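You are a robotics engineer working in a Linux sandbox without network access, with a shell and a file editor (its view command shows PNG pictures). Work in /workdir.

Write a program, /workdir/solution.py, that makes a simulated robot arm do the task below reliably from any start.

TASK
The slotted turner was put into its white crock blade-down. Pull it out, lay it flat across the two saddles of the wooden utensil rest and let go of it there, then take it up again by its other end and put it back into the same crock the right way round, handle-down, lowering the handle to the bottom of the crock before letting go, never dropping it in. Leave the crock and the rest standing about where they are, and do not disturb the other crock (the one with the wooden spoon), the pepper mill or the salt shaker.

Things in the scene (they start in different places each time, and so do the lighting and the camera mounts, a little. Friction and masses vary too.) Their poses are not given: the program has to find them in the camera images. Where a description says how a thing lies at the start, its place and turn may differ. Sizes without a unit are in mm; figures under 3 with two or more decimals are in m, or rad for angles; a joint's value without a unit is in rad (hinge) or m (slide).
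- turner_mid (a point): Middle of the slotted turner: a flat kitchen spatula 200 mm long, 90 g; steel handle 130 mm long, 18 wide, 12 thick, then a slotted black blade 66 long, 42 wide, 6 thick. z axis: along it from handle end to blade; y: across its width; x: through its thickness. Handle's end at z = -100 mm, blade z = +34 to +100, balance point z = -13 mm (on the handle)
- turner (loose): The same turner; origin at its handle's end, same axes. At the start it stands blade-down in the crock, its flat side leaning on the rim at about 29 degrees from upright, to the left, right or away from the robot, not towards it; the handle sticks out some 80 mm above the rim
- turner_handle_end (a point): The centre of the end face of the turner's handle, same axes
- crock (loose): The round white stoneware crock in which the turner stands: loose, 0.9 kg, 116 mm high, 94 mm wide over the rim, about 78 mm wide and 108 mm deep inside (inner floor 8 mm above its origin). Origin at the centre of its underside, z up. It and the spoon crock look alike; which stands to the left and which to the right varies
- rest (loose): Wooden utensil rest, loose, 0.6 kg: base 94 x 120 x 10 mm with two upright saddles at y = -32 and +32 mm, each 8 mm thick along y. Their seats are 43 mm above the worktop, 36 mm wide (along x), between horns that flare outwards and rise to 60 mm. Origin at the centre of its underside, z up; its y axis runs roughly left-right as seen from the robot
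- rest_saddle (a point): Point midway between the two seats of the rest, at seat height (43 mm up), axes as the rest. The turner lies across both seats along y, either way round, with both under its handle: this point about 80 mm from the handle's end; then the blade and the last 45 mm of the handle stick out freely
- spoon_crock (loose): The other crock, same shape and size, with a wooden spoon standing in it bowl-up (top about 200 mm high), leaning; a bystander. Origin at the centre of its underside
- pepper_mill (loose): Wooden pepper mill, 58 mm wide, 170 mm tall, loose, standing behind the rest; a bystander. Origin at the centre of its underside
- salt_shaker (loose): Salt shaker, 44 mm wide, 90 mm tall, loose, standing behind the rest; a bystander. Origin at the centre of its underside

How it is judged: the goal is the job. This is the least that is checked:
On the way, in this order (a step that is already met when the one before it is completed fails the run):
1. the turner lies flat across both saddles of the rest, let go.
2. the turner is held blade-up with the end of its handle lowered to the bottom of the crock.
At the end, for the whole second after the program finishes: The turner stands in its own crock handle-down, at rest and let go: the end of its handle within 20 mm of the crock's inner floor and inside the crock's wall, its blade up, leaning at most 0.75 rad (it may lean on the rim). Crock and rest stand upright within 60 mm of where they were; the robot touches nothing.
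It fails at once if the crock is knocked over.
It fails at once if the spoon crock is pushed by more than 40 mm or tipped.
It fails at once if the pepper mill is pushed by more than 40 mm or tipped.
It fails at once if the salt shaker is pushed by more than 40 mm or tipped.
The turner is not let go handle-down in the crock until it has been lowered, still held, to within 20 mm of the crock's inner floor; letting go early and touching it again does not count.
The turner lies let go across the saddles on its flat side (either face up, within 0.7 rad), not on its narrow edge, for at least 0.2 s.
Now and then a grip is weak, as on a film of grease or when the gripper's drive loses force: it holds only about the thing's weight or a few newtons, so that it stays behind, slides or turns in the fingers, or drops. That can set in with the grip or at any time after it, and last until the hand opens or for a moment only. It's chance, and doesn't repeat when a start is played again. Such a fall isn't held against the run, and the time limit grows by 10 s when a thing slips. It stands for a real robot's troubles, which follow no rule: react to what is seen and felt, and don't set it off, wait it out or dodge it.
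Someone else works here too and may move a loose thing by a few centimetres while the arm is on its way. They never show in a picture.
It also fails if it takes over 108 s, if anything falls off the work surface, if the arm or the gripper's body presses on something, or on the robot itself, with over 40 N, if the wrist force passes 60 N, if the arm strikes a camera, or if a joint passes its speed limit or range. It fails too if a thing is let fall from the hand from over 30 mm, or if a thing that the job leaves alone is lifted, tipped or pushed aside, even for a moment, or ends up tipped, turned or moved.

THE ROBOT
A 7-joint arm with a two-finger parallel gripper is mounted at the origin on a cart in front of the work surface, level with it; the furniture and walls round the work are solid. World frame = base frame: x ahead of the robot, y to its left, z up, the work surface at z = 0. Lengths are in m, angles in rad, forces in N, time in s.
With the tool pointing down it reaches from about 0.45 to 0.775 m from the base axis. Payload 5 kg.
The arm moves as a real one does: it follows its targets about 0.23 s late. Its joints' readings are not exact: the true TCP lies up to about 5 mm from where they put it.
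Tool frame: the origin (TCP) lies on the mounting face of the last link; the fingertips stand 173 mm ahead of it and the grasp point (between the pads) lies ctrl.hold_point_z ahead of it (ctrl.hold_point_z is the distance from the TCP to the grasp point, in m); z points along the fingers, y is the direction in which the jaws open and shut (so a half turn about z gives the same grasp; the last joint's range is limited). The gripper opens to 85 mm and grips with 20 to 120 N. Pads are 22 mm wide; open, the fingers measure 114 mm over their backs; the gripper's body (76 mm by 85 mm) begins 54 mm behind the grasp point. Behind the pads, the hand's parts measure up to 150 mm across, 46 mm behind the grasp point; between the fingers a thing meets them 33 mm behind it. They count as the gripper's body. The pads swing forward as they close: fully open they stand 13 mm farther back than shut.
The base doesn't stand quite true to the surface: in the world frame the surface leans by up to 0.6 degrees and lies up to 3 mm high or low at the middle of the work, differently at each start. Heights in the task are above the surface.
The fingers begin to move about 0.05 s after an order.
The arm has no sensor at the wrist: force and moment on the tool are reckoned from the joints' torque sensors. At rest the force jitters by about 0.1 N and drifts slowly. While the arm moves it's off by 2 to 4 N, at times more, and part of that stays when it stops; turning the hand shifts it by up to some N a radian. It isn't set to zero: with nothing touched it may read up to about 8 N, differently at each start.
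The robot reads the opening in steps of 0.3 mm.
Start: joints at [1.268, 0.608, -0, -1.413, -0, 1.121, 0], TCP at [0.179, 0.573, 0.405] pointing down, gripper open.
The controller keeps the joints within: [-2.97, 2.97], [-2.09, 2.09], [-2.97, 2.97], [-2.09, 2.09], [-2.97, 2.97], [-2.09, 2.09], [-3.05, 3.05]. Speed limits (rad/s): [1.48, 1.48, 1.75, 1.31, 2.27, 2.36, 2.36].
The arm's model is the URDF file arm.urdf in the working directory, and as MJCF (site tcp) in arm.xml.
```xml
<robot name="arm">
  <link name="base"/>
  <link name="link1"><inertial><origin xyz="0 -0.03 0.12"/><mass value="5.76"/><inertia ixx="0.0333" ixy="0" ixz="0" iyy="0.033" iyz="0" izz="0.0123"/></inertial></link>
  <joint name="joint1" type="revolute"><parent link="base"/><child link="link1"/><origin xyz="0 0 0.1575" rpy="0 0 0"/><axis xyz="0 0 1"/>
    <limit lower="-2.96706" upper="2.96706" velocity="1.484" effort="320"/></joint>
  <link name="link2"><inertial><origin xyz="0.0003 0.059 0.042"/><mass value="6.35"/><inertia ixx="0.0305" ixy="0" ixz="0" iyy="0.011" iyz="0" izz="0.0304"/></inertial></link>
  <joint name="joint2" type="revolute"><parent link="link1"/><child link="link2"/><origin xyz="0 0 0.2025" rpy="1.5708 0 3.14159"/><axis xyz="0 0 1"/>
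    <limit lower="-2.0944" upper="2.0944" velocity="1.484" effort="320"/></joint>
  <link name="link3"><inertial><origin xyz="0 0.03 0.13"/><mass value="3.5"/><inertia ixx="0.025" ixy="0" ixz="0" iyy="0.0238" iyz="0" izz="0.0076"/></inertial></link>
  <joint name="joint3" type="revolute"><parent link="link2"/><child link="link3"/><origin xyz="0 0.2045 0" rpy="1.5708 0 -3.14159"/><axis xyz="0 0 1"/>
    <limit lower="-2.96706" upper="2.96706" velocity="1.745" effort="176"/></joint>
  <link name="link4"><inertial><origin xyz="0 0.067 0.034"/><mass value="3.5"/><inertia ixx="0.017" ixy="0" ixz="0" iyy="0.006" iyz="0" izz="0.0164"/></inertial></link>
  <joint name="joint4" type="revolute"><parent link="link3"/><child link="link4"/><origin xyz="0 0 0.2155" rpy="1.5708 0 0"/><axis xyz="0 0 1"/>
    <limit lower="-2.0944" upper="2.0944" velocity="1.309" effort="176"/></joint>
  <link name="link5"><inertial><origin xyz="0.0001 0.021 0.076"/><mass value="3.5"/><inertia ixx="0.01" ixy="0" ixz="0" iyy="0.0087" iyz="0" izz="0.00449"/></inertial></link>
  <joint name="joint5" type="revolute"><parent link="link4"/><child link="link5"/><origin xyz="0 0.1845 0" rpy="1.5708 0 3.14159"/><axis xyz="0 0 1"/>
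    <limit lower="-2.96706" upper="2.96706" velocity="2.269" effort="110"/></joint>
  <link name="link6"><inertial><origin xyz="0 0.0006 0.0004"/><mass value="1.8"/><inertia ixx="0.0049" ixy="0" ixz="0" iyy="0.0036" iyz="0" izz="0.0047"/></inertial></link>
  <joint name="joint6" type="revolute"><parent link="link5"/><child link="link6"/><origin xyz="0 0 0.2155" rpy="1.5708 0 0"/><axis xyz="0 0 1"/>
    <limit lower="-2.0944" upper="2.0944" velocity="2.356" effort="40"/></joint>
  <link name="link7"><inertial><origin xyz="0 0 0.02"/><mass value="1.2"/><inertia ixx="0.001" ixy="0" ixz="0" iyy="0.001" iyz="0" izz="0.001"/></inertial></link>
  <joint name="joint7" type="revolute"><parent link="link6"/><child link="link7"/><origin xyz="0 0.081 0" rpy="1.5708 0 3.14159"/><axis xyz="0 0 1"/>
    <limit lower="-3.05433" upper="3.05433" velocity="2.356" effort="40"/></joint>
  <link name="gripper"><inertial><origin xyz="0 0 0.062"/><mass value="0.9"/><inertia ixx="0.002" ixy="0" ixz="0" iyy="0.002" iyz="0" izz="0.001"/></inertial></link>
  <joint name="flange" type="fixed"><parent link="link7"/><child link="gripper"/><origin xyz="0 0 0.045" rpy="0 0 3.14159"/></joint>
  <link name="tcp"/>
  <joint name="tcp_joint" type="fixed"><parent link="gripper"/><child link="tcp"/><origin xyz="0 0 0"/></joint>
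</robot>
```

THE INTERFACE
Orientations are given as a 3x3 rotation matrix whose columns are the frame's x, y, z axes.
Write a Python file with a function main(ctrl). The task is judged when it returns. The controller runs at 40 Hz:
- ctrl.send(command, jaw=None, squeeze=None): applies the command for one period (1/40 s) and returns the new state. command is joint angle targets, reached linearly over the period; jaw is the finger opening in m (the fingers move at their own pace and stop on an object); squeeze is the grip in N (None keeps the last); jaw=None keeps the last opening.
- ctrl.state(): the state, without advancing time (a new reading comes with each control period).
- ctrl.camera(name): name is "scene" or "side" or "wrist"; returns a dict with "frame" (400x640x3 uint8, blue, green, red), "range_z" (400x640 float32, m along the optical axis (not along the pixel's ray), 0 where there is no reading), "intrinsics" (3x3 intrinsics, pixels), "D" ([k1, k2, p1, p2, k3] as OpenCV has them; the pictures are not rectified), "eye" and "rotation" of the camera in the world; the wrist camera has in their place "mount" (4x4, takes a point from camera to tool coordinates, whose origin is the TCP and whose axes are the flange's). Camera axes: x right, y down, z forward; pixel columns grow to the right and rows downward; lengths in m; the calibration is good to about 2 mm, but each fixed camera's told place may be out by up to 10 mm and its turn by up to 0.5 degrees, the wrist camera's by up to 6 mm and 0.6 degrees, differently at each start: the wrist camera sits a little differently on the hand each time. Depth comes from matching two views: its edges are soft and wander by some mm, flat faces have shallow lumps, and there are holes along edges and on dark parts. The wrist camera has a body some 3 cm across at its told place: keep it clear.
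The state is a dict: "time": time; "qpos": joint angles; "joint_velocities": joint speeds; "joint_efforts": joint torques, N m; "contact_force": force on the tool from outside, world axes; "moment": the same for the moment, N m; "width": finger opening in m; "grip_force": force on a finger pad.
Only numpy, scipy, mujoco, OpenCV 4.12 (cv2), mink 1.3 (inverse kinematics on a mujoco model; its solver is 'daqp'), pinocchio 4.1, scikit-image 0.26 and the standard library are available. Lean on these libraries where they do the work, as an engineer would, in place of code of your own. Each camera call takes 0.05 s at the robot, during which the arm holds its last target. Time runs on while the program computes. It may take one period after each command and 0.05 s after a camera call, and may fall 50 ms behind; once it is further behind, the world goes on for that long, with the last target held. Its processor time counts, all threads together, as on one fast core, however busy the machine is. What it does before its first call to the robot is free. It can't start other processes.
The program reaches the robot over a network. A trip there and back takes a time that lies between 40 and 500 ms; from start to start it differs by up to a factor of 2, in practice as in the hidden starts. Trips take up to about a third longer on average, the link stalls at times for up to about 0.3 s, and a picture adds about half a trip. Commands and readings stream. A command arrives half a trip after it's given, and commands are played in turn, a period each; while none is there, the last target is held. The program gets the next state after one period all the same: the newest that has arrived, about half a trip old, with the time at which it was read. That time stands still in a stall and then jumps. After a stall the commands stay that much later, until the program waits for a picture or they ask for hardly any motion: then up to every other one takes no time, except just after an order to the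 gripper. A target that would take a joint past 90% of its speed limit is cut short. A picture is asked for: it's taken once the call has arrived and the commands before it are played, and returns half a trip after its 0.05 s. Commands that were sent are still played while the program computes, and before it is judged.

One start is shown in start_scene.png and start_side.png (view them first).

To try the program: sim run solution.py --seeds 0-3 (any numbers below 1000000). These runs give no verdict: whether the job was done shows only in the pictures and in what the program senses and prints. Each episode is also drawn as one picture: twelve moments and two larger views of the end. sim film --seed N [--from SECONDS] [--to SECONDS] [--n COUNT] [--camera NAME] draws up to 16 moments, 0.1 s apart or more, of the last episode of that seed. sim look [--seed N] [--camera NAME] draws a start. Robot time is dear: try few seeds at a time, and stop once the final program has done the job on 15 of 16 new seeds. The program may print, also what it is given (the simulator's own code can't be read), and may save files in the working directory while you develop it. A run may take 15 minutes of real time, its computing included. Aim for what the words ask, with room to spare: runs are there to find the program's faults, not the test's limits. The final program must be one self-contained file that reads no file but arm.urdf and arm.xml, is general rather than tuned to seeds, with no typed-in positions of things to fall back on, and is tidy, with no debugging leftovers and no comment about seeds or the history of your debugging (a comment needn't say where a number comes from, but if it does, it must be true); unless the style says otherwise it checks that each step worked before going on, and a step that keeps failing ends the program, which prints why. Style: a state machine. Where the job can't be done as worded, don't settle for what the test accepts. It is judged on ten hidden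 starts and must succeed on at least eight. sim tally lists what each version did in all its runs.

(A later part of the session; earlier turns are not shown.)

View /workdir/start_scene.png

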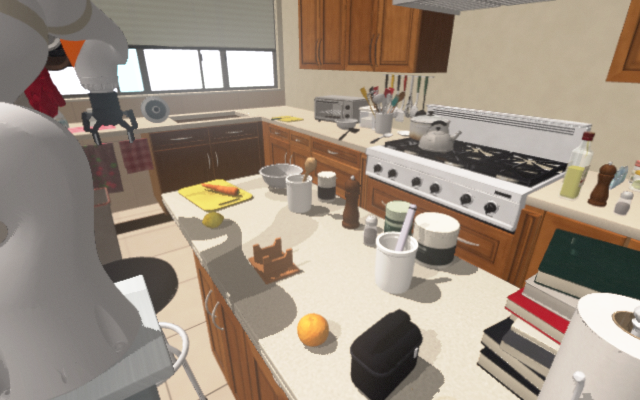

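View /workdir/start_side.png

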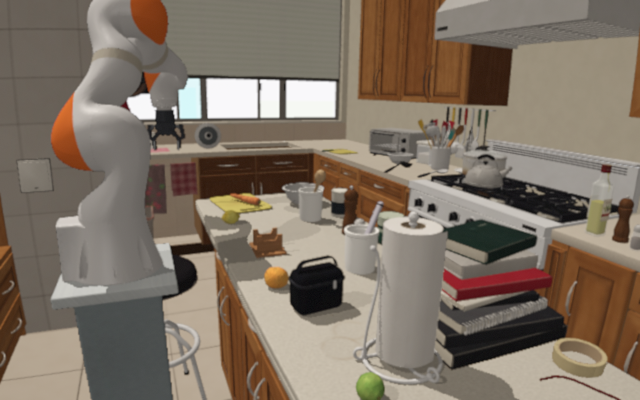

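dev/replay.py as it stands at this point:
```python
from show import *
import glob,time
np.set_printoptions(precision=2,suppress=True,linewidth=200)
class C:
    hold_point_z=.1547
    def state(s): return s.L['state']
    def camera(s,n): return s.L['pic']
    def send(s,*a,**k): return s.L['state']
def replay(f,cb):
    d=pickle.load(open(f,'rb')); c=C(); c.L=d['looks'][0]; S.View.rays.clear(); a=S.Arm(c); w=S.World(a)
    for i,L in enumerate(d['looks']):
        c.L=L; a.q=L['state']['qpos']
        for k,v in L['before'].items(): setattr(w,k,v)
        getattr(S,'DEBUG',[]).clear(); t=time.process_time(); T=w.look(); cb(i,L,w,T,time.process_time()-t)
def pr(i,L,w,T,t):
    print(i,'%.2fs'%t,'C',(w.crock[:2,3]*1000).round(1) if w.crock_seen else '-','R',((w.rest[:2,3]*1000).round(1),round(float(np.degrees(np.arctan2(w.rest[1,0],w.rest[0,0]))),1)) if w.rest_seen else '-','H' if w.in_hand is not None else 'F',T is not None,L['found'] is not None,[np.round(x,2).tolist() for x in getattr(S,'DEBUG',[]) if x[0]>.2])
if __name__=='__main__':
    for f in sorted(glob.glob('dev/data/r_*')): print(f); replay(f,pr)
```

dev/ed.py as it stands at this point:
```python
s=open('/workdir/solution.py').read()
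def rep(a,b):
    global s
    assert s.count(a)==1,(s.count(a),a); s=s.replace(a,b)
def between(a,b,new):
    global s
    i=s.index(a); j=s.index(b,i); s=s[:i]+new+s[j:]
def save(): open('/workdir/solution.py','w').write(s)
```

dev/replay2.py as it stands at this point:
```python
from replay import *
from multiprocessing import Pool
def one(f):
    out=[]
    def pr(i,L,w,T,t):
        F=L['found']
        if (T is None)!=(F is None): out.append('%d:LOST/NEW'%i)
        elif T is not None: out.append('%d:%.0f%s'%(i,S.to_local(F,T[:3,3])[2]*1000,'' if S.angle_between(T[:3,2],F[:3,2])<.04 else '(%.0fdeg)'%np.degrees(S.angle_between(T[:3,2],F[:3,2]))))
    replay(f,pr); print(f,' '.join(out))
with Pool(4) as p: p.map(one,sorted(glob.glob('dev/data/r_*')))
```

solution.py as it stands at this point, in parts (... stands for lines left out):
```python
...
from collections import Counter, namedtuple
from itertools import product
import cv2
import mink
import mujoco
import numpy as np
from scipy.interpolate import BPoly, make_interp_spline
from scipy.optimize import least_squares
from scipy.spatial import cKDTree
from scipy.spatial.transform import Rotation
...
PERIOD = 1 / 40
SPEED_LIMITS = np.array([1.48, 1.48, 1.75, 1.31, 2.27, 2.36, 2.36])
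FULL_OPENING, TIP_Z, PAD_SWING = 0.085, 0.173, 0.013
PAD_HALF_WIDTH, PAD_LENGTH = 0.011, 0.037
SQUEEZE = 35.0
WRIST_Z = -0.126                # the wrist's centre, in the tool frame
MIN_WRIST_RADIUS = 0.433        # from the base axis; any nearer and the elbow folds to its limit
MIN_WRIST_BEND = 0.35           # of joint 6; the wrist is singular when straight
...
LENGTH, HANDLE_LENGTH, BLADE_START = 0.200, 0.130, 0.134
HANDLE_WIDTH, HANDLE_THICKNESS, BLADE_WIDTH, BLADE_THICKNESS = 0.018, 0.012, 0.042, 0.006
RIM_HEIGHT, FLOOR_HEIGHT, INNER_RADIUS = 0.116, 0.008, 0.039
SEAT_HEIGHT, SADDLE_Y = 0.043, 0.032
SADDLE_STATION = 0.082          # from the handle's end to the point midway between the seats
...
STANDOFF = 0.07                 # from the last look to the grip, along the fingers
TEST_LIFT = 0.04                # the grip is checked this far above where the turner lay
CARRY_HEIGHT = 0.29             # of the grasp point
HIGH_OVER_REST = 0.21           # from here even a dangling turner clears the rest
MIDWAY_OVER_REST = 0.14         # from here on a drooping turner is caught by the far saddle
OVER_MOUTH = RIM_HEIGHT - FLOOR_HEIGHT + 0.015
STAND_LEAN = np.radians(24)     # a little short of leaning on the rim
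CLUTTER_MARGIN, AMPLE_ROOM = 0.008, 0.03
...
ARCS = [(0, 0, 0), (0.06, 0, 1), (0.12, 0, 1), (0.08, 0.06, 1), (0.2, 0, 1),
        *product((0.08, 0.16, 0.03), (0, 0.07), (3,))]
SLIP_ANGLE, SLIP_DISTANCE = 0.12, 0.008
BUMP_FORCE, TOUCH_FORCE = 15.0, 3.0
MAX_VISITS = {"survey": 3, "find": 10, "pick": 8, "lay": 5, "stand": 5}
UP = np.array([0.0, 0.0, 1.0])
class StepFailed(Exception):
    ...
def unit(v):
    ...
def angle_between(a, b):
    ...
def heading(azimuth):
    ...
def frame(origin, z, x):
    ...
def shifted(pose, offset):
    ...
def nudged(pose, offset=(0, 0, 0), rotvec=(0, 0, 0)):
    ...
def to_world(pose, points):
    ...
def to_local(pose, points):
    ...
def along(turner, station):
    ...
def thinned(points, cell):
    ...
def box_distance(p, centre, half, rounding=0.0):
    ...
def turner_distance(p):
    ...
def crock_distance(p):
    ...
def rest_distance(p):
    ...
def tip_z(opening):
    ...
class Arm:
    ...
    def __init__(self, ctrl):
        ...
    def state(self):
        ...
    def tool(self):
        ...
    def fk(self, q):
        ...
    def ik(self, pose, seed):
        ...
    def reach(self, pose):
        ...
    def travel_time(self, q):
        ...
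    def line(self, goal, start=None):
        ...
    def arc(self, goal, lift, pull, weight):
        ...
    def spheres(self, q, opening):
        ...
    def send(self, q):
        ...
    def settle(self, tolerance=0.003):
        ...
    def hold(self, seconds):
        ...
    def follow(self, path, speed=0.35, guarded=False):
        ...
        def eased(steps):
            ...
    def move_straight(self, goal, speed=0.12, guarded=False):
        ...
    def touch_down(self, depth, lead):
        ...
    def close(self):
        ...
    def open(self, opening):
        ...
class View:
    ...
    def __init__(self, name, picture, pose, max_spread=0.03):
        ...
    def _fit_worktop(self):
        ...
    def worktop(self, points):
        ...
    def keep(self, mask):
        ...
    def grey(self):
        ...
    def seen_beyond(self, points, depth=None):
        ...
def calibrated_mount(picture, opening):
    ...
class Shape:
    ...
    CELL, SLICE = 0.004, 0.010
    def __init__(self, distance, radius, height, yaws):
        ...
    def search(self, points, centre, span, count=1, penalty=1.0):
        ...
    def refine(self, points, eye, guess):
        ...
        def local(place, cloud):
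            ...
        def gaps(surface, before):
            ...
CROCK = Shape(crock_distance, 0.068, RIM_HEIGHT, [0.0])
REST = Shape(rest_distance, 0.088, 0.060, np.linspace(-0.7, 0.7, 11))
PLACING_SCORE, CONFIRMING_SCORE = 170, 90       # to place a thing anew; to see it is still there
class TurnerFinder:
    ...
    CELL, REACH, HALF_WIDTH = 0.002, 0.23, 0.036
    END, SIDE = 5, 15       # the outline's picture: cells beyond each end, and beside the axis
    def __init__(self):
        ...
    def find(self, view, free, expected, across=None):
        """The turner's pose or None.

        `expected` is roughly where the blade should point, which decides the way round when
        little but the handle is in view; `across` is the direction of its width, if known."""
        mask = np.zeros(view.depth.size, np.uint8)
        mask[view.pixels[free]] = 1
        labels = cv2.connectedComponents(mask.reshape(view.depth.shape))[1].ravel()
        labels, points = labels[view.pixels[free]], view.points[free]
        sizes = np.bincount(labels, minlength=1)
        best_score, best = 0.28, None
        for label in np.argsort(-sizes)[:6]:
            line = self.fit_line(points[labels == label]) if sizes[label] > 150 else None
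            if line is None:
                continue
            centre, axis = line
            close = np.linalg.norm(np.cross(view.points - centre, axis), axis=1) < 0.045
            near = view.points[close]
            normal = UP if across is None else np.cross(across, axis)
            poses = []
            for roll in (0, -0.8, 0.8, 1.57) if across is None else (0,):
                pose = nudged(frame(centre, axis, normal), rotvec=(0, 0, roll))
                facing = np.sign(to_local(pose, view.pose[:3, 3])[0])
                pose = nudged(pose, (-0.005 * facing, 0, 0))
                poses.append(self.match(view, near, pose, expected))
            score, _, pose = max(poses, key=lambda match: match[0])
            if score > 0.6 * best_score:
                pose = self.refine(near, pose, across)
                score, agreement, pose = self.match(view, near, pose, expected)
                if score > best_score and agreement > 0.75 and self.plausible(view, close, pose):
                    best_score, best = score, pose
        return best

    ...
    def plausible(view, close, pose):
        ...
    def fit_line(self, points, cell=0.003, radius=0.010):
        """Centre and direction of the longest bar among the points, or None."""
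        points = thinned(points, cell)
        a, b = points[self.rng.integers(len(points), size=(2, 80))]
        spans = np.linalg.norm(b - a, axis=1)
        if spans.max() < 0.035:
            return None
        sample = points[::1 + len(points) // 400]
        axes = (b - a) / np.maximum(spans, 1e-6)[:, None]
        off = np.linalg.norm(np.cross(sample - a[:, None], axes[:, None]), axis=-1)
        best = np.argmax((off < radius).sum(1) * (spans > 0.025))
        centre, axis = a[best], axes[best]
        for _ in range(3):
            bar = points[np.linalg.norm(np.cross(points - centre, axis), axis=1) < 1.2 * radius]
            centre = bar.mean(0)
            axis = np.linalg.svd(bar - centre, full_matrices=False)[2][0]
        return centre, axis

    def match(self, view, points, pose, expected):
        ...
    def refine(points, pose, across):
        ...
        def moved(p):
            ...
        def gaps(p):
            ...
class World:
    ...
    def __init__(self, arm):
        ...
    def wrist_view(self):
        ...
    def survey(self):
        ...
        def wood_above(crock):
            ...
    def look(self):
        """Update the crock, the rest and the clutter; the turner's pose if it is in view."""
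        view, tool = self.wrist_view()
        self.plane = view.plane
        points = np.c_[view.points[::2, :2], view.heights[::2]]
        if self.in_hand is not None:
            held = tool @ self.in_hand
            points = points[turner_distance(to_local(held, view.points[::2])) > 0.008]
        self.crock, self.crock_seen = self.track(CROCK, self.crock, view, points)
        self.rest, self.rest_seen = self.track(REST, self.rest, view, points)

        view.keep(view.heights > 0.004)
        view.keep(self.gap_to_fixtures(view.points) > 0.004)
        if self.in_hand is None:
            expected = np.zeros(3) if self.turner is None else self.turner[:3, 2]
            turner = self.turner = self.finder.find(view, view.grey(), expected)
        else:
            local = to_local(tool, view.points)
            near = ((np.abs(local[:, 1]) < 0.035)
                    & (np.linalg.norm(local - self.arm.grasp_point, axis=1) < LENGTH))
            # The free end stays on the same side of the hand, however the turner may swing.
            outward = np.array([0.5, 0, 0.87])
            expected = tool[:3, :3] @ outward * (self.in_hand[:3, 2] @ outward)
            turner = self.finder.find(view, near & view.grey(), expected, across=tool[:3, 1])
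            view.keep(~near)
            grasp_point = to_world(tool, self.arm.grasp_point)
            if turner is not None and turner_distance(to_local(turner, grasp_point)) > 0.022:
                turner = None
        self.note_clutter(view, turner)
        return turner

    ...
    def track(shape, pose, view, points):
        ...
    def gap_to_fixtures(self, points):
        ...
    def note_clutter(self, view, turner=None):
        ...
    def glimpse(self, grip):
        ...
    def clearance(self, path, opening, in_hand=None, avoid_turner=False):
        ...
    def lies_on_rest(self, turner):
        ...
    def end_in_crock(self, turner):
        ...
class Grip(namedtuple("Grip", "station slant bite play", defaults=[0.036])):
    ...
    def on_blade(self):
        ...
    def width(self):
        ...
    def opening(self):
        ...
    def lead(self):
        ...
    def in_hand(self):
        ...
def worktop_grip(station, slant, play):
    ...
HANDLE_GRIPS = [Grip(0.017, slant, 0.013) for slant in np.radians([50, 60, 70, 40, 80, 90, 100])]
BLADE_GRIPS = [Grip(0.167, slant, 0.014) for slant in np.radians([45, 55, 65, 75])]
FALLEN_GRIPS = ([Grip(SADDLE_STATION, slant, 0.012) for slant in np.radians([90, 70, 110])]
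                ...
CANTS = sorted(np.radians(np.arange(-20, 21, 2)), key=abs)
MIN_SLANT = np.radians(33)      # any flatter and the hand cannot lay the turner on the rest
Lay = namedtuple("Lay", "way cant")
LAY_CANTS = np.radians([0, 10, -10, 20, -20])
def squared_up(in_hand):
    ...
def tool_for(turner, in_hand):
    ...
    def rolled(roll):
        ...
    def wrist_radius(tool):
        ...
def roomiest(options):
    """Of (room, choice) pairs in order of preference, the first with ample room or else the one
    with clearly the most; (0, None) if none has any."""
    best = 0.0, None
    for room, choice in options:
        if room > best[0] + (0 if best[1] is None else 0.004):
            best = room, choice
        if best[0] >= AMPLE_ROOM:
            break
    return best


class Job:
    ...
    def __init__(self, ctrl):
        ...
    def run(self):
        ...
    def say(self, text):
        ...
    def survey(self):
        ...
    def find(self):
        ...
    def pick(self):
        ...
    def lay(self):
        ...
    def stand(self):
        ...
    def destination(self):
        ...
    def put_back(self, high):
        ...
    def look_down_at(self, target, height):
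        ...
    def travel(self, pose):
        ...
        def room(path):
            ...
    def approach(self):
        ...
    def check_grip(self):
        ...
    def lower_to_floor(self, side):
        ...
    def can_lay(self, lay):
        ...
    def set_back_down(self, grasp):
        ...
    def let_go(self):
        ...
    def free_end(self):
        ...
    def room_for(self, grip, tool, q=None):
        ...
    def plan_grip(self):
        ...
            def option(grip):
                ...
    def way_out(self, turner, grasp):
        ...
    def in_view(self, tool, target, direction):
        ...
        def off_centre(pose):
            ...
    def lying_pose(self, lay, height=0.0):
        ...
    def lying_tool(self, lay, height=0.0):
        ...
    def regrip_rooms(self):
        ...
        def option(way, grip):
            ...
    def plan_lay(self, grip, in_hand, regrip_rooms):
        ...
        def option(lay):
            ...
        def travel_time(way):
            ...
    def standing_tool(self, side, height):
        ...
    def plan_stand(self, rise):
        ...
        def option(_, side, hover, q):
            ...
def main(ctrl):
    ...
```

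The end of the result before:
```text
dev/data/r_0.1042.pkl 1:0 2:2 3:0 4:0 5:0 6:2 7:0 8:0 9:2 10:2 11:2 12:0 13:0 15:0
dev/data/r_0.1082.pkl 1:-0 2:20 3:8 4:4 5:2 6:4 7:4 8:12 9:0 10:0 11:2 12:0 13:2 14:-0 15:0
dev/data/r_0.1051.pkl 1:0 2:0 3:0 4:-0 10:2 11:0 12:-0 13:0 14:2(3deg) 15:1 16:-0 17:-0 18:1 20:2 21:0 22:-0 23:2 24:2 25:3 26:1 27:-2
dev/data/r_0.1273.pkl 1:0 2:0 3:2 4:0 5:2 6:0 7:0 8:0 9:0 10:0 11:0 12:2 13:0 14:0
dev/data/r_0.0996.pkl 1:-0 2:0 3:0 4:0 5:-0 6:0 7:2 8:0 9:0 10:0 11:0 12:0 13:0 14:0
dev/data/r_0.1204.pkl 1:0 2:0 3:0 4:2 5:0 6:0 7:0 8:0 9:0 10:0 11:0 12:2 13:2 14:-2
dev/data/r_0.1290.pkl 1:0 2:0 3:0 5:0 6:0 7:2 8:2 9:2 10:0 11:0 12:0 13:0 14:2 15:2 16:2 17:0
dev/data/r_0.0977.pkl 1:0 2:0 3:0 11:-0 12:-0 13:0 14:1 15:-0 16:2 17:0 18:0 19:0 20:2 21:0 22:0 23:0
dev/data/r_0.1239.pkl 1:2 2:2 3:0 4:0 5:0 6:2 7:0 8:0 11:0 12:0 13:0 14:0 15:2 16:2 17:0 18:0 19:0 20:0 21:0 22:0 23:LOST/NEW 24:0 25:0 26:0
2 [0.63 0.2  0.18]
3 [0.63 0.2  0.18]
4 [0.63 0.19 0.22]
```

```bash
cd /workdir; cat > dev/a6.py <<'E'
from replay import *
log=[]; om=S.TurnerFinder.match; ofl=S.TurnerFinder.fit_line; W=[None]
def m(self,view,p,pose,e):
    r=om(self,view,p,pose,e); log.append(('m',round(float(r[0]),2),round(float(r[1]),2),pose[:3,2].round(3))); return r
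S.TurnerFinder.match=m
def fl(self,p,**k):
    r=ofl(self,p,**k); log.append(('l',len(p),None if r is None else r[1].round(3))); return r
S.TurnerFinder.fit_line=fl
def pr(i,L,w,T,t):
    if i in (19,20,23):
        print(i,L['found'][:3,2])
        for k in range(5):
            for kk,v in L['before'].items(): setattr(w,kk,v)
            log.clear(); T=w.look(); print('  ',T is not None,log)
replay('dev/data/r_0.1239.pkl',pr)
E
python dev/a6.py | sed 's/array//g'
```

```text
19 [0.09 0.99 0.08]
   True [('l', 19770, ([ 0.05,  1.  , -0.01])), ('m', 0.46, 0.95, ([ 0.05,  1.  , -0.01])), ('m', 0.44, 0.92, ([0.04, 1.  , 0.01]))]
   True [('l', 19770, ([ 0.05,  1.  , -0.01])), ('m', 0.46, 0.95, ([ 0.05,  1.  , -0.01])), ('m', 0.44, 0.92, ([0.04, 1.  , 0.01]))]
   True [('l', 19770, ([ 0.05,  1.  , -0.01])), ('m', 0.46, 0.96, ([ 0.05,  1.  , -0.01])), ('m', 0.44, 0.92, ([0.04, 1.  , 0.01]))]
   True [('l', 19770, ([ 0.05,  1.  , -0.01])), ('m', 0.46, 0.95, ([ 0.05,  1.  , -0.01])), ('m', 0.44, 0.92, ([0.04, 1.  , 0.01]))]
   True [('l', 19770, ([ 0.05,  1.  , -0.01])), ('m', 0.46, 0.96, ([ 0.05,  1.  , -0.01])), ('m', 0.44, 0.92, ([0.04, 1.  , 0.01]))]
20 [ 0.41 -0.23  0.88]
   True [('l', 17610, ([ 0.43, -0.25,  0.87])), ('m', 0.45, 0.97, ([ 0.43, -0.25,  0.87])), ('m', 0.44, 0.95, ([ 0.41, -0.23,  0.88]))]
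   True [('l', 17610, ([ 0.43, -0.25,  0.87])), ('m', 0.44, 0.95, ([ 0.43, -0.25,  0.87])), ('m', 0.44, 0.94, ([ 0.41, -0.23,  0.88]))]
   True [('l', 17610, ([ 0.43, -0.25,  0.87])), ('m', 0.45, 0.97, ([ 0.43, -0.25,  0.87])), ('m', 0.44, 0.95, ([ 0.41, -0.23,  0.88]))]
   True [('l', 17610, ([ 0.47, -0.16,  0.86])), ('m', 0.33, 0.74, ([ 0.47, -0.16,  0.86])), ('m', 0.44, 0.94, ([ 0.41, -0.23,  0.88]))]
   True [('l', 17610, ([ 0.43, -0.25,  0.87])), ('m', 0.45, 0.97, ([ 0.43, -0.25,  0.87])), ('m', 0.44, 0.95, ([ 0.41, -0.23,  0.88]))]
23 [0.41 0.01 0.91]
   True [('l', 17567, ([ 0.43, -0.02,  0.9 ])), ('m', 0.45, 0.97, ([ 0.43, -0.02,  0.9 ])), ('m', 0.44, 0.96, ([ 0.41, -0.05,  0.91]))]
   True [('l', 17567, ([ 0.43, -0.  ,  0.9 ])), ('m', 0.44, 0.95, ([ 0.43, -0.  ,  0.9 ])), ('m', 0.44, 0.96, ([ 0.41, -0.  ,  0.91]))]
   True [('l', 17567, ([ 0.43, -0.02,  0.9 ])), ('m', 0.45, 0.97, ([ 0.43, -0.02,  0.9 ])), ('m', 0.44, 0.96, ([ 0.41, -0.05,  0.91]))]
   True [('l', 17567, ([ 0.43, -0.01,  0.9 ])), ('m', 0.45, 0.97, ([ 0.43, -0.01,  0.9 ])), ('m', 0.44, 0.96, ([ 0.41, -0.05,  0.91]))]
   True [('l', 17567, ([ 0.43, -0.02,  0.9 ])), ('m', 0.45, 0.97, ([ 0.43, -0.02,  0.9 ])), ('m', 0.44, 0.96, ([ 0.41, -0.05,  0.91]))]
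```

```bash
cd /workdir; python - <<'E'
import sys; sys.path.insert(0,'dev')
from ed import *
between("            if score > 0.6 * best_score:","        return best\n",'''            agreement = 0.0
            for _ in range(2):
                if score > 0.6 * best_score and agreement < 0.88:
                    pose = self.refine(near, pose, across)
                    score, agreement, pose = self.match(view, near, pose, expected)
            if score > best_score and agreement > 0.75 and self.plausible(view, close, pose):
                best_score, best = score, pose
''')
rep("size=(2, 80)","size=(2, 120)")
rep("            turner = self.finder.find(view, near & view.grey(), expected, across=tool[:3, 1])\n",
"""            midway = near & (np.abs(local[:, 1]) < 0.011)
            turner = self.finder.find(view, midway & view.grey(), expected, across=tool[:3, 1])
""")
save()
E
OMP_NUM_THREADS=1 python dev/replay2.py; awk 'length>100{print FILENAME": "FNR": "length}' solution.py; sed -n 335,720p solution.py
```

```text
dev/data/r_0.1042.pkl 1:0 2:2 3:-0 4:2 5:0 6:2 7:-0 8:0 9:4 10:3 11:2 12:-0 13:LOST/NEW 15:-0
dev/data/r_0.1082.pkl 1:1 2:20 3:8 4:4 5:2 6:4 7:4 8:12 9:0 10:0 11:2 12:0 13:2 14:-0 15:0
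dev/data/r_0.1051.pkl 1:-0 2:0 3:-0 4:-0 10:2 11:0 12:1 13:-0 14:1(3deg) 15:2 16:-0 17:-0 18:1 20:1 21:2 22:0 23:2 24:2 25:4 26:0 27:-2
dev/data/r_0.1273.pkl 0:LOST/NEW 1:0 2:-0 3:1 4:-0 5:2 6:-0 7:0 8:-0 9:0(3deg) 10:2 11:1 12:1 13:-1 14:0
dev/data/r_0.0996.pkl 1:-0 2:0 3:-0 4:0 5:0 6:0 7:2 8:0 9:2(3deg) 10:-2 11:1 12:0 13:-2 14:2(4deg)
dev/data/r_0.1204.pkl 0:LOST/NEW 1:-0 2:-0 3:0 4:0 5:0 6:0 7:0 8:0 9:-2 10:0 11:1 12:2 13:2 14:-0
dev/data/r_0.1290.pkl 1:1 2:-0 3:-0 5:0 6:0 7:2 8:0 9:2 10:0 11:1 12:0 13:2 14:3 15:2 16:2 17:0
dev/data/r_0.0977.pkl 1:0 2:0 3:-0 11:-0 12:-0 13:1 14:0 15:0 16:2 17:0 18:0 19:1 20:2 21:-0 22:0 23:-0
dev/data/r_0.1239.pkl 1:2 2:2 3:-0 4:-0 5:0 6:2 7:0 8:-0 11:-0 12:-1 13:0 14:0 15:3 16:0 17:1 18:0 19:-1(4deg) 20:-0 21:1 22:-0 23:2(3deg) 24:2(3deg) 25:0 26:0

    def open(self, opening):
        self.opening = opening
        for _ in range(100):
            if self.send(self.q)["width"] > opening - 0.003:
                return
        raise StepFailed("the jaws do not open")


# ---------------------------------------------------------------------------- pictures

class View:
    """One picture as a cloud of points, with their heights above the worktop.

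    Pixels round which the depth varies by more than `max_spread` of itself are left out."""

    rays = {}

    def __init__(self, name, picture, pose, max_spread=0.03):
        self.pose, self.depth, self.colour = pose, picture["range_z"], picture["frame"]
        self.intrinsics, self.k1 = picture["intrinsics"], picture["D"][0]
        if name not in self.rays:
            pixels = np.indices(self.depth.shape, np.float32)[::-1].reshape(2, -1).T
            flat = cv2.undistortPoints(pixels[:, None].copy(), self.intrinsics, picture["D"])
            self.rays[name] = np.c_[flat[:, 0], np.ones(len(flat), np.float32)]
        window = np.ones((3, 3), np.uint8)
        spread = cv2.morphologyEx(self.depth, cv2.MORPH_GRADIENT, window)
        smooth = (self.depth > 0) & (self.depth < 1.6) & (spread < max_spread * self.depth)
        self.pixels = np.flatnonzero(smooth)
        self.points = to_world(pose, self.rays[name][self.pixels]
                               * self.depth.ravel()[self.pixels, None])
        self.plane = self._fit_worktop()
        self.heights = self.points[:, 2] - self.worktop(self.points)

    def _fit_worktop(self):
        sample = self.points[::23]
        sample = sample[(np.abs(sample[:, 2]) < 0.025) & (np.hypot(*sample[:, :2].T) < 0.9)]
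        if len(sample) < 100:
            return np.zeros(3)
        design = np.c_[sample[:, :2], np.ones(len(sample))]
        plane = np.array([0, 0, np.median(sample[:, 2])])
        for band in (0.008, 0.005, 0.003, 0.002, 0.002):
            near = np.abs(design @ plane - sample[:, 2]) < band
            plane = np.linalg.lstsq(design[near], sample[near, 2], rcond=None)[0]
        return plane

    def worktop(self, points):
        return points[..., :2] @ self.plane[:2] + self.plane[2]

    def keep(self, mask):
        self.pixels, self.points, self.heights = (
            a[mask] for a in (self.pixels, self.points, self.heights))

    def grey(self):
        """Which points have next to no colour, as the turner's steel and black."""
        b, g, r = self.colour.reshape(-1, 3)[self.pixels].T
        bright, dim = np.maximum(np.maximum(b, g), r), np.minimum(np.minimum(b, g), r)
        return bright - dim < 0.3 * bright + 10

    def seen_beyond(self, points, depth=None):
        """How far behind each point the camera saw a surface; NaN where it has no reading."""
        depth = self.depth if depth is None else depth
        local = to_local(self.pose, points)
        flat = local[..., :2] / np.maximum(local[..., 2:], 1e-3)
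        flat = np.clip(flat, -1.5, 1.5)
        flat *= 1 + self.k1 * (flat ** 2).sum(-1, keepdims=True)
        pixel = np.rint(flat * np.diag(self.intrinsics)[:2] + self.intrinsics[:2, 2]).astype(int)
        inside = np.clip(pixel, 0, np.array(depth.shape[::-1]) - 1)
        reading = depth[inside[..., 1], inside[..., 0]]
        valid = (pixel == inside).all(-1) & (reading > 0) & (local[..., 2] > 0)
        return np.where(valid, reading - local[..., 2], np.nan)


def calibrated_mount(picture, opening):
    """The wrist camera's mount, shifted so that the open pads appear where they really are."""
    x, y, z = View("wrist", picture, picture["mount"]).points.T
    pad_back = tip_z(opening) - PAD_LENGTH
    pads = (z > pad_back + 0.008) & (z < pad_back + 0.028) & (np.abs(x) < 0.025)
    if min((pads & (y > 0)).sum(), (pads & (y < 0)).sum()) < 200:
        raise StepFailed("the wrist camera does not see the fingers")
    dx = PAD_HALF_WIDTH - np.percentile(x[pads], 88)
    inner = pads & (np.abs(x + dx - 0.002) < 0.006)
    dy = -(np.percentile(y[inner & (y > 0)], 25) + np.percentile(y[inner & (y < 0)], 75)) / 2
    ledge = ((np.abs(np.abs(y + dy) - opening / 2 - 0.0035) < 0.002)
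             & (np.abs(x + dx - 0.007) < 0.002) & (np.abs(z - pad_back) < 0.008))
    dz = pad_back - np.median(z[ledge]) if ledge.sum() > 20 else 0.0
    return shifted(picture["mount"], np.clip([dx, dy, dz], -0.008, 0.008))


class Shape:
    """Finds a thing of known shape that stands upright on the worktop.

    The points are binned into level slices, and each slice is correlated with the thing's
    section at that height; the best match is then refined by least squares.
    """

    CELL, SLICE = 0.004, 0.010

    def __init__(self, distance, radius, height, yaws):
        self.distance, self.radius, self.height, self.yaws = distance, radius, height, yaws
        half = round(radius / self.CELL)
        across = np.arange(-half, half + 1) * self.CELL
        levels = np.arange(0, height + 0.02, self.SLICE)
        grid = np.stack(np.meshgrid(across, across, levels, indexing="ij"), -1)
        self.kernels = []
        for yaw in yaws:
            d = distance(to_local(frame(np.zeros(3), UP, heading(yaw)), grid))
            kernel = np.where(np.abs(d) < 0.0055, 1.0, np.where(d < 0.04, -1.0, 0.0))
            kernel[..., 0] = np.where(d[..., 0] < -0.003, -1.0, 0.0)
            kernel[..., :2] *= (0.5, 0.3)
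            self.kernels.append(np.ascontiguousarray(kernel.transpose(2, 0, 1), np.float32))

    def search(self, points, centre, span, count=1, penalty=1.0):
        """Best (score, x, y, yaw) matches within `span` of `centre`; points are x, y, height.

        A cell on the thing's surface scores up to 1, one that is off it costs up to `penalty`."""
        size = 2 * round((span + self.radius) / self.CELL) + 1
        corner = np.r_[np.asarray(centre) - size // 2 * self.CELL, 0]
        cells = np.rint((points - corner) / (self.CELL, self.CELL, self.SLICE)).astype(int)
        slices = np.zeros((len(self.kernels[0]), size, size), np.float32)
        i, j, k = cells[((cells >= 0) & (cells < (size, size, len(slices)))).all(1)].T
        slices[k, i, j] = 1
        scores = np.array([sum(cv2.matchTemplate(s, np.maximum(section, -penalty), cv2.TM_CCORR)
                               for s, section in zip(slices, kernel)) for kernel in self.kernels])
        matches = []
        for _ in range(count):
            turn, i, j = np.unravel_index(scores.argmax(), scores.shape)
            xy = centre + (np.array([i, j]) - scores.shape[1] // 2) * self.CELL
            matches.append((scores[turn, i, j], *xy, self.yaws[turn]))
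            scores[:, max(i - 20, 0):i + 21, max(j - 20, 0):j + 21] = -np.inf
        return matches

    def refine(self, points, eye, guess):
        """Accurate x, y and yaw: the best of a fine grid round the guess, then least squares.

        The line of sight to each point must be free, which tells the two faces of a wall apart."""
        def local(place, cloud):
            return to_local(frame((*place[:2], 0), UP, heading(place[2])), cloud)

        def gaps(surface, before):
            return np.hstack([self.distance(surface), np.minimum(self.distance(before), 0)])

        points = thinned(points[points[:, 2] > 0.014], 0.003)
        points = points[np.abs(self.distance(local(guess, points))) < 0.009]
        points = points[::1 + len(points) // 300]
        sights = (eye - points) / np.linalg.norm(eye - points, axis=1)[:, None]
        clouds = np.array([points, points + 0.003 * sights])
        steps = np.linspace(-0.006, 0.006, 5)
        shifts = np.array([(x, y, 0) for x, y in product(steps, steps)])
        tries = []
        for turn in np.linspace(-0.12, 0.12, 5) if len(self.yaws) > 1 else [0.0]:
            place = guess + (0, 0, turn)
            misfit = gaps(*local(place, clouds[:, None] - shifts[:, None]))
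            costs = np.log1p((misfit / 0.002) ** 2).sum(1)
            tries.append((costs.min(), place + shifts[costs.argmin()]))
        start = min(tries, key=lambda tried: tried[0])[1]
        return least_squares(lambda p: np.r_[gaps(*local(p, clouds)), 1e-3 * (p - start)], start,
                             loss="cauchy", f_scale=0.0015, x_scale=(1, 1, 20), max_nfev=15).x


CROCK = Shape(crock_distance, 0.068, RIM_HEIGHT, [0.0])
REST = Shape(rest_distance, 0.088, 0.060, np.linspace(-0.7, 0.7, 11))
PLACING_SCORE, CONFIRMING_SCORE = 170, 90       # to place a thing anew; to see it is still there


class TurnerFinder:
    """Finds the turner among the points that nothing else accounts for.

    Each patch of points suggests an axis. The picture is mapped onto the turner's plane through
    that axis (matter, empty or unseen) and compared with the turner's outline, either way round.
    """

    CELL, REACH, HALF_WIDTH = 0.002, 0.23, 0.036
    END, SIDE = 5, 15       # the outline's picture: cells beyond each end, and beside the axis

    def __init__(self):
        length = round(LENGTH / self.CELL)
        z, y = np.mgrid[-self.END:length + self.END + 1, -self.SIDE:self.SIDE + 1] * self.CELL
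        gap = turner_distance(np.stack([0 * z, y, z], -1))
        slots = (np.abs(z - 0.168) < 0.02) & (np.abs(y) < 0.016)
        outline = np.where(gap < -0.0005, 1.0, np.where((gap > 0.0015) & (gap < 0.009), -1.0, 0))
        self.outline = np.where(slots, 0, outline).astype(np.float32)
        self.inside = np.maximum(self.outline, 0)
        self.rng = np.random.default_rng(0)

    def find(self, view, free, expected, across=None):
        """The turner's pose or None.

        `expected` is roughly where the blade should point, which decides the way round when
        little but the handle is in view; `across` is the direction of its width, if known."""
        mask = np.zeros(view.depth.size, np.uint8)
        mask[view.pixels[free]] = 1
        labels = cv2.connectedComponents(mask.reshape(view.depth.shape))[1].ravel()
        labels, points = labels[view.pixels[free]], view.points[free]
        sizes = np.bincount(labels, minlength=1)
        best_score, best = 0.28, None
        for label in np.argsort(-sizes)[:6]:
            line = self.fit_line(points[labels == label]) if sizes[label] > 150 else None
            if line is None:
                continue
            centre, axis = line
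            close = np.linalg.norm(np.cross(view.points - centre, axis), axis=1) < 0.045
            near = view.points[close]
            normal = UP if across is None else np.cross(across, axis)
            poses = []
            for roll in (0, -0.8, 0.8, 1.57) if across is None else (0,):
                pose = nudged(frame(centre, axis, normal), rotvec=(0, 0, roll))
                facing = np.sign(to_local(pose, view.pose[:3, 3])[0])
                pose = nudged(pose, (-0.005 * facing, 0, 0))
                poses.append(self.match(view, near, pose, expected))
            score, _, pose = max(poses, key=lambda match: match[0])
            agreement = 0.0
            for _ in range(2):
                if score > 0.6 * best_score and agreement < 0.88:
                    pose = self.refine(near, pose, across)
                    score, agreement, pose = self.match(view, near, pose, expected)
            if score > best_score and agreement > 0.75 and self.plausible(view, close, pose):
                best_score, best = score, pose
        return best

    @staticmethod
    def plausible(view, close, pose):
        """Whether the pose is above the worktop, with a blade darker than its handle."""
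        ends = along(pose, np.array([[0], [LENGTH]]))
        if (ends[:, 2] - view.worktop(ends)).min() < -0.008:
            return False
        local = to_local(pose, view.points[close])
        brightness = view.colour.reshape(-1, 3)[view.pixels[close]].max(1)
        on = np.abs(turner_distance(local)) < 0.003
        handle = brightness[on & (local[:, 2] < HANDLE_LENGTH)]
        blade = brightness[on & (local[:, 2] > BLADE_START)]
        if len(handle) < 100:
            return False
        return len(blade) < 100 or np.median(blade) < 0.85 * np.median(handle)

    def fit_line(self, points, cell=0.003, radius=0.010):
        """Centre and direction of the longest bar among the points, or None."""
        points = thinned(points, cell)
        a, b = points[self.rng.integers(len(points), size=(2, 120))]
        spans = np.linalg.norm(b - a, axis=1)
        if spans.max() < 0.035:
            return None
        sample = points[::1 + len(points) // 400]
        axes = (b - a) / np.maximum(spans, 1e-6)[:, None]
        off = np.linalg.norm(np.cross(sample - a[:, None], axes[:, None]), axis=-1)
        best = np.argmax((off < radius).sum(1) * (spans > 0.025))
        centre, axis = a[best], axes[best]
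        for _ in range(3):
            bar = points[np.linalg.norm(np.cross(points - centre, axis), axis=1) < 1.2 * radius]
            centre = bar.mean(0)
            axis = np.linalg.svd(bar - centre, full_matrices=False)[2][0]
        return centre, axis

    def match(self, view, points, pose, expected):
        """Slide the outline in the pose's plane: (share seen and right, agreement, pose)."""
        rows, columns = round(self.REACH / self.CELL), round(self.HALF_WIDTH / self.CELL)
        z, y = np.mgrid[-rows:rows + 1, -columns:columns + 1] * self.CELL
        empty = view.seen_beyond(to_world(pose, np.stack([0 * z, y, z], -1))) > 0.003
        evidence = -empty.astype(np.float32)
        local = to_local(pose, points)
        level = local[:, 0] * np.sign(to_local(pose, view.pose[:3, 3])[0])
        cells = np.rint(local[(level > -0.002) & (level < 0.011), :0:-1] / self.CELL).astype(int)
        cells += (rows, columns)
        evidence[tuple(cells[((cells >= 0) & (cells < evidence.shape)).all(1)].T)] = 1
        matches = []
        for way in (1, -1):
            seen = np.ascontiguousarray(evidence[::way, ::way])
            # Empty space round the outline is no reason to move it, so it has no say in placing.
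            fits = (cv2.matchTemplate(np.maximum(seen, 0), self.outline, cv2.TM_CCORR)
                    + cv2.matchTemplate(np.minimum(seen, 0), self.inside, cv2.TM_CCORR))
            i, j = np.unravel_index(cv2.GaussianBlur(fits, (3, 3), 0).argmax(), fits.shape)
            votes = seen[i:i + self.outline.shape[0], j:j + self.outline.shape[1]] * self.outline
            turned = nudged(pose, rotvec=(0 if way > 0 else np.pi, 0, 0))
            offset = self.CELL * np.array([0, j + self.SIDE - columns, i + self.END - rows])
            matches.append((votes.sum() / np.abs(self.outline).sum(),
                            votes.sum() / max(np.abs(votes).sum(), 1), nudged(turned, offset)))
        return max(matches, key=lambda match: match[0] + 0.12 * (match[2][:3, 2] @ expected > 0))

    @staticmethod
    def refine(points, pose, across):
        """Least-squares pose, but for the slide along the axis. Its origin is the middle."""
        points = thinned(points[np.abs(turner_distance(to_local(pose, points))) < 0.006], 0.002)
        middle = nudged(pose, (0, 0, LENGTH / 2))
        roll_weight = 0.01 if across is None else 1.0

        def moved(p):
            return nudged(middle, (p[0], p[1], 0), p[2:])

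        def gaps(p):
            local = to_local(moved(p), points) + (0, 0, LENGTH / 2)
            return np.r_[turner_distance(local), 1e-3 * p[:4], roll_weight * p[4]]

        return moved(least_squares(gaps, np.zeros(5), loss="soft_l1", f_scale=0.0005,
                                   x_scale=(1, 1, 10, 10, 50), max_nfev=12).x)


class World:
    """What is known of the scene, brought up to date with every picture."""

    def __init__(self, arm):
        self.arm, self.finder = arm, TurnerFinder()
        self.mount = None
        self.picture = None             # the last one from the wrist
        self.crock = self.rest = None
        self.crock_seen = self.rest_seen = False        # in the last wrist picture
        self.turner = None              # its pose, while it lies somewhere
        self.in_hand = None             # its pose in the tool frame, while it is held
        self.clutter = np.empty((0, 3))
        self.clutter_tree = None
        self.plane = np.zeros(3)

    def wrist_view(self):
        """A picture from the settled arm, less the hand itself, and the tool's pose in it."""
        self.arm.settle()
        picture = self.picture = self.arm.ctrl.camera("wrist")
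        tool, opening = self.arm.fk(self.arm.state["qpos"]), self.arm.state["width"]
        view = View("wrist", picture, tool @ self.mount)
        x, y, z = to_local(tool, view.points).T
        fingers = (z < tip_z(opening) + 0.012) & (np.abs(y) > opening / 2 - 0.0015) & (x < 0.015)
        view.keep(~fingers & (z > 0.13) & (view.heights > -0.02))
        return view, tool

    def survey(self):
        """Place the rest and the clutter roughly; the likely crocks, the turner's first."""
        self.mount = calibrated_mount(self.arm.ctrl.camera("wrist"), self.arm.state["width"])
        picture = self.arm.ctrl.camera("scene")
        view = View("scene", picture, frame(picture["eye"], *picture["rotation"].T[[2, 0]]))
        distance = np.hypot(*view.points[:, :2].T)
        view.keep((distance > 0.3) & (distance < 1.05) & (view.heights > -0.02))
        _, centres, radii = self.arm.spheres(self.arm.q, FULL_OPENING)
        gaps, nearest = cKDTree(centres).query(view.points, distance_upper_bound=0.15)
        view.keep(gaps > np.r_[radii, 0][nearest] + 0.05)
        view.points[:, 2], view.plane = view.heights, np.zeros(3)
        ahead = view.points[(view.points[:, 0] > 0) & (np.hypot(*view.points[:, :2].T) < 0.81)]
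        centre = np.median(ahead[:, :2], axis=0)
        _, x, y, yaw = REST.search(ahead, centre, 0.4)[0]
        self.rest = frame((x, y, 0), UP, heading(yaw))
        crocks = [frame((x, y, 0), UP, heading(0))
                  for _, x, y, _ in CROCK.search(ahead, (x, y), 0.45, count=3)]
        self.note_clutter(view)
        coloured = view.points[~view.grey() & (view.heights > RIM_HEIGHT + 0.015)]

        def wood_above(crock):
            return (np.hypot(*to_local(crock, coloured)[:, :2].T) < 0.09).sum()

        return sorted(crocks[:2], key=wood_above) + crocks[2:]

    def look(self):
        """Update the crock, the rest and the clutter; the turner's pose if it is in view."""
        view, tool = self.wrist_view()
        self.plane = view.plane
        points = np.c_[view.points[::2, :2], view.heights[::2]]
        if self.in_hand is not None:
            held = tool @ self.in_hand
            points = points[turner_distance(to_local(held, view.points[::2])) > 0.008]
        self.crock, self.crock_seen = self.track(CROCK, self.crock, view, points)
        self.rest, self.rest_seen = self.track(REST, self.rest, view, points)

        view.keep(view.heights > 0.004)
        view.keep(self.gap_to_fixtures(view.points) > 0.004)
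        if self.in_hand is None:
            expected = np.zeros(3) if self.turner is None else self.turner[:3, 2]
            turner = self.turner = self.finder.find(view, view.grey(), expected)
        else:
            local = to_local(tool, view.points)
            near = ((np.abs(local[:, 1]) < 0.035)
                    & (np.linalg.norm(local - self.arm.grasp_point, axis=1) < LENGTH))
            # The free end stays on the same side of the hand, however the turner may swing.
            outward = np.array([0.5, 0, 0.87])
            expected = tool[:3, :3] @ outward * (self.in_hand[:3, 2] @ outward)
            midway = near & (np.abs(local[:, 1]) < 0.011)
            turner = self.finder.find(view, midway & view.grey(), expected, across=tool[:3, 1])
            view.keep(~near)
            grasp_point = to_world(tool, self.arm.grasp_point)
            if turner is not None and turner_distance(to_local(turner, grasp_point)) > 0.022:
                turner = None
        self.note_clutter(view, turner)
        return turner

    @staticmethod
    def track(shape, pose, view, points):
        """A thing's pose, looked for near the last one, and whether it was seen."""
        if pose is None:
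            return None, False
        span = 0.07
        points = points[(np.abs(points[:, :2] - pose[:2, 3]) < span + shape.radius).all(1)]
```

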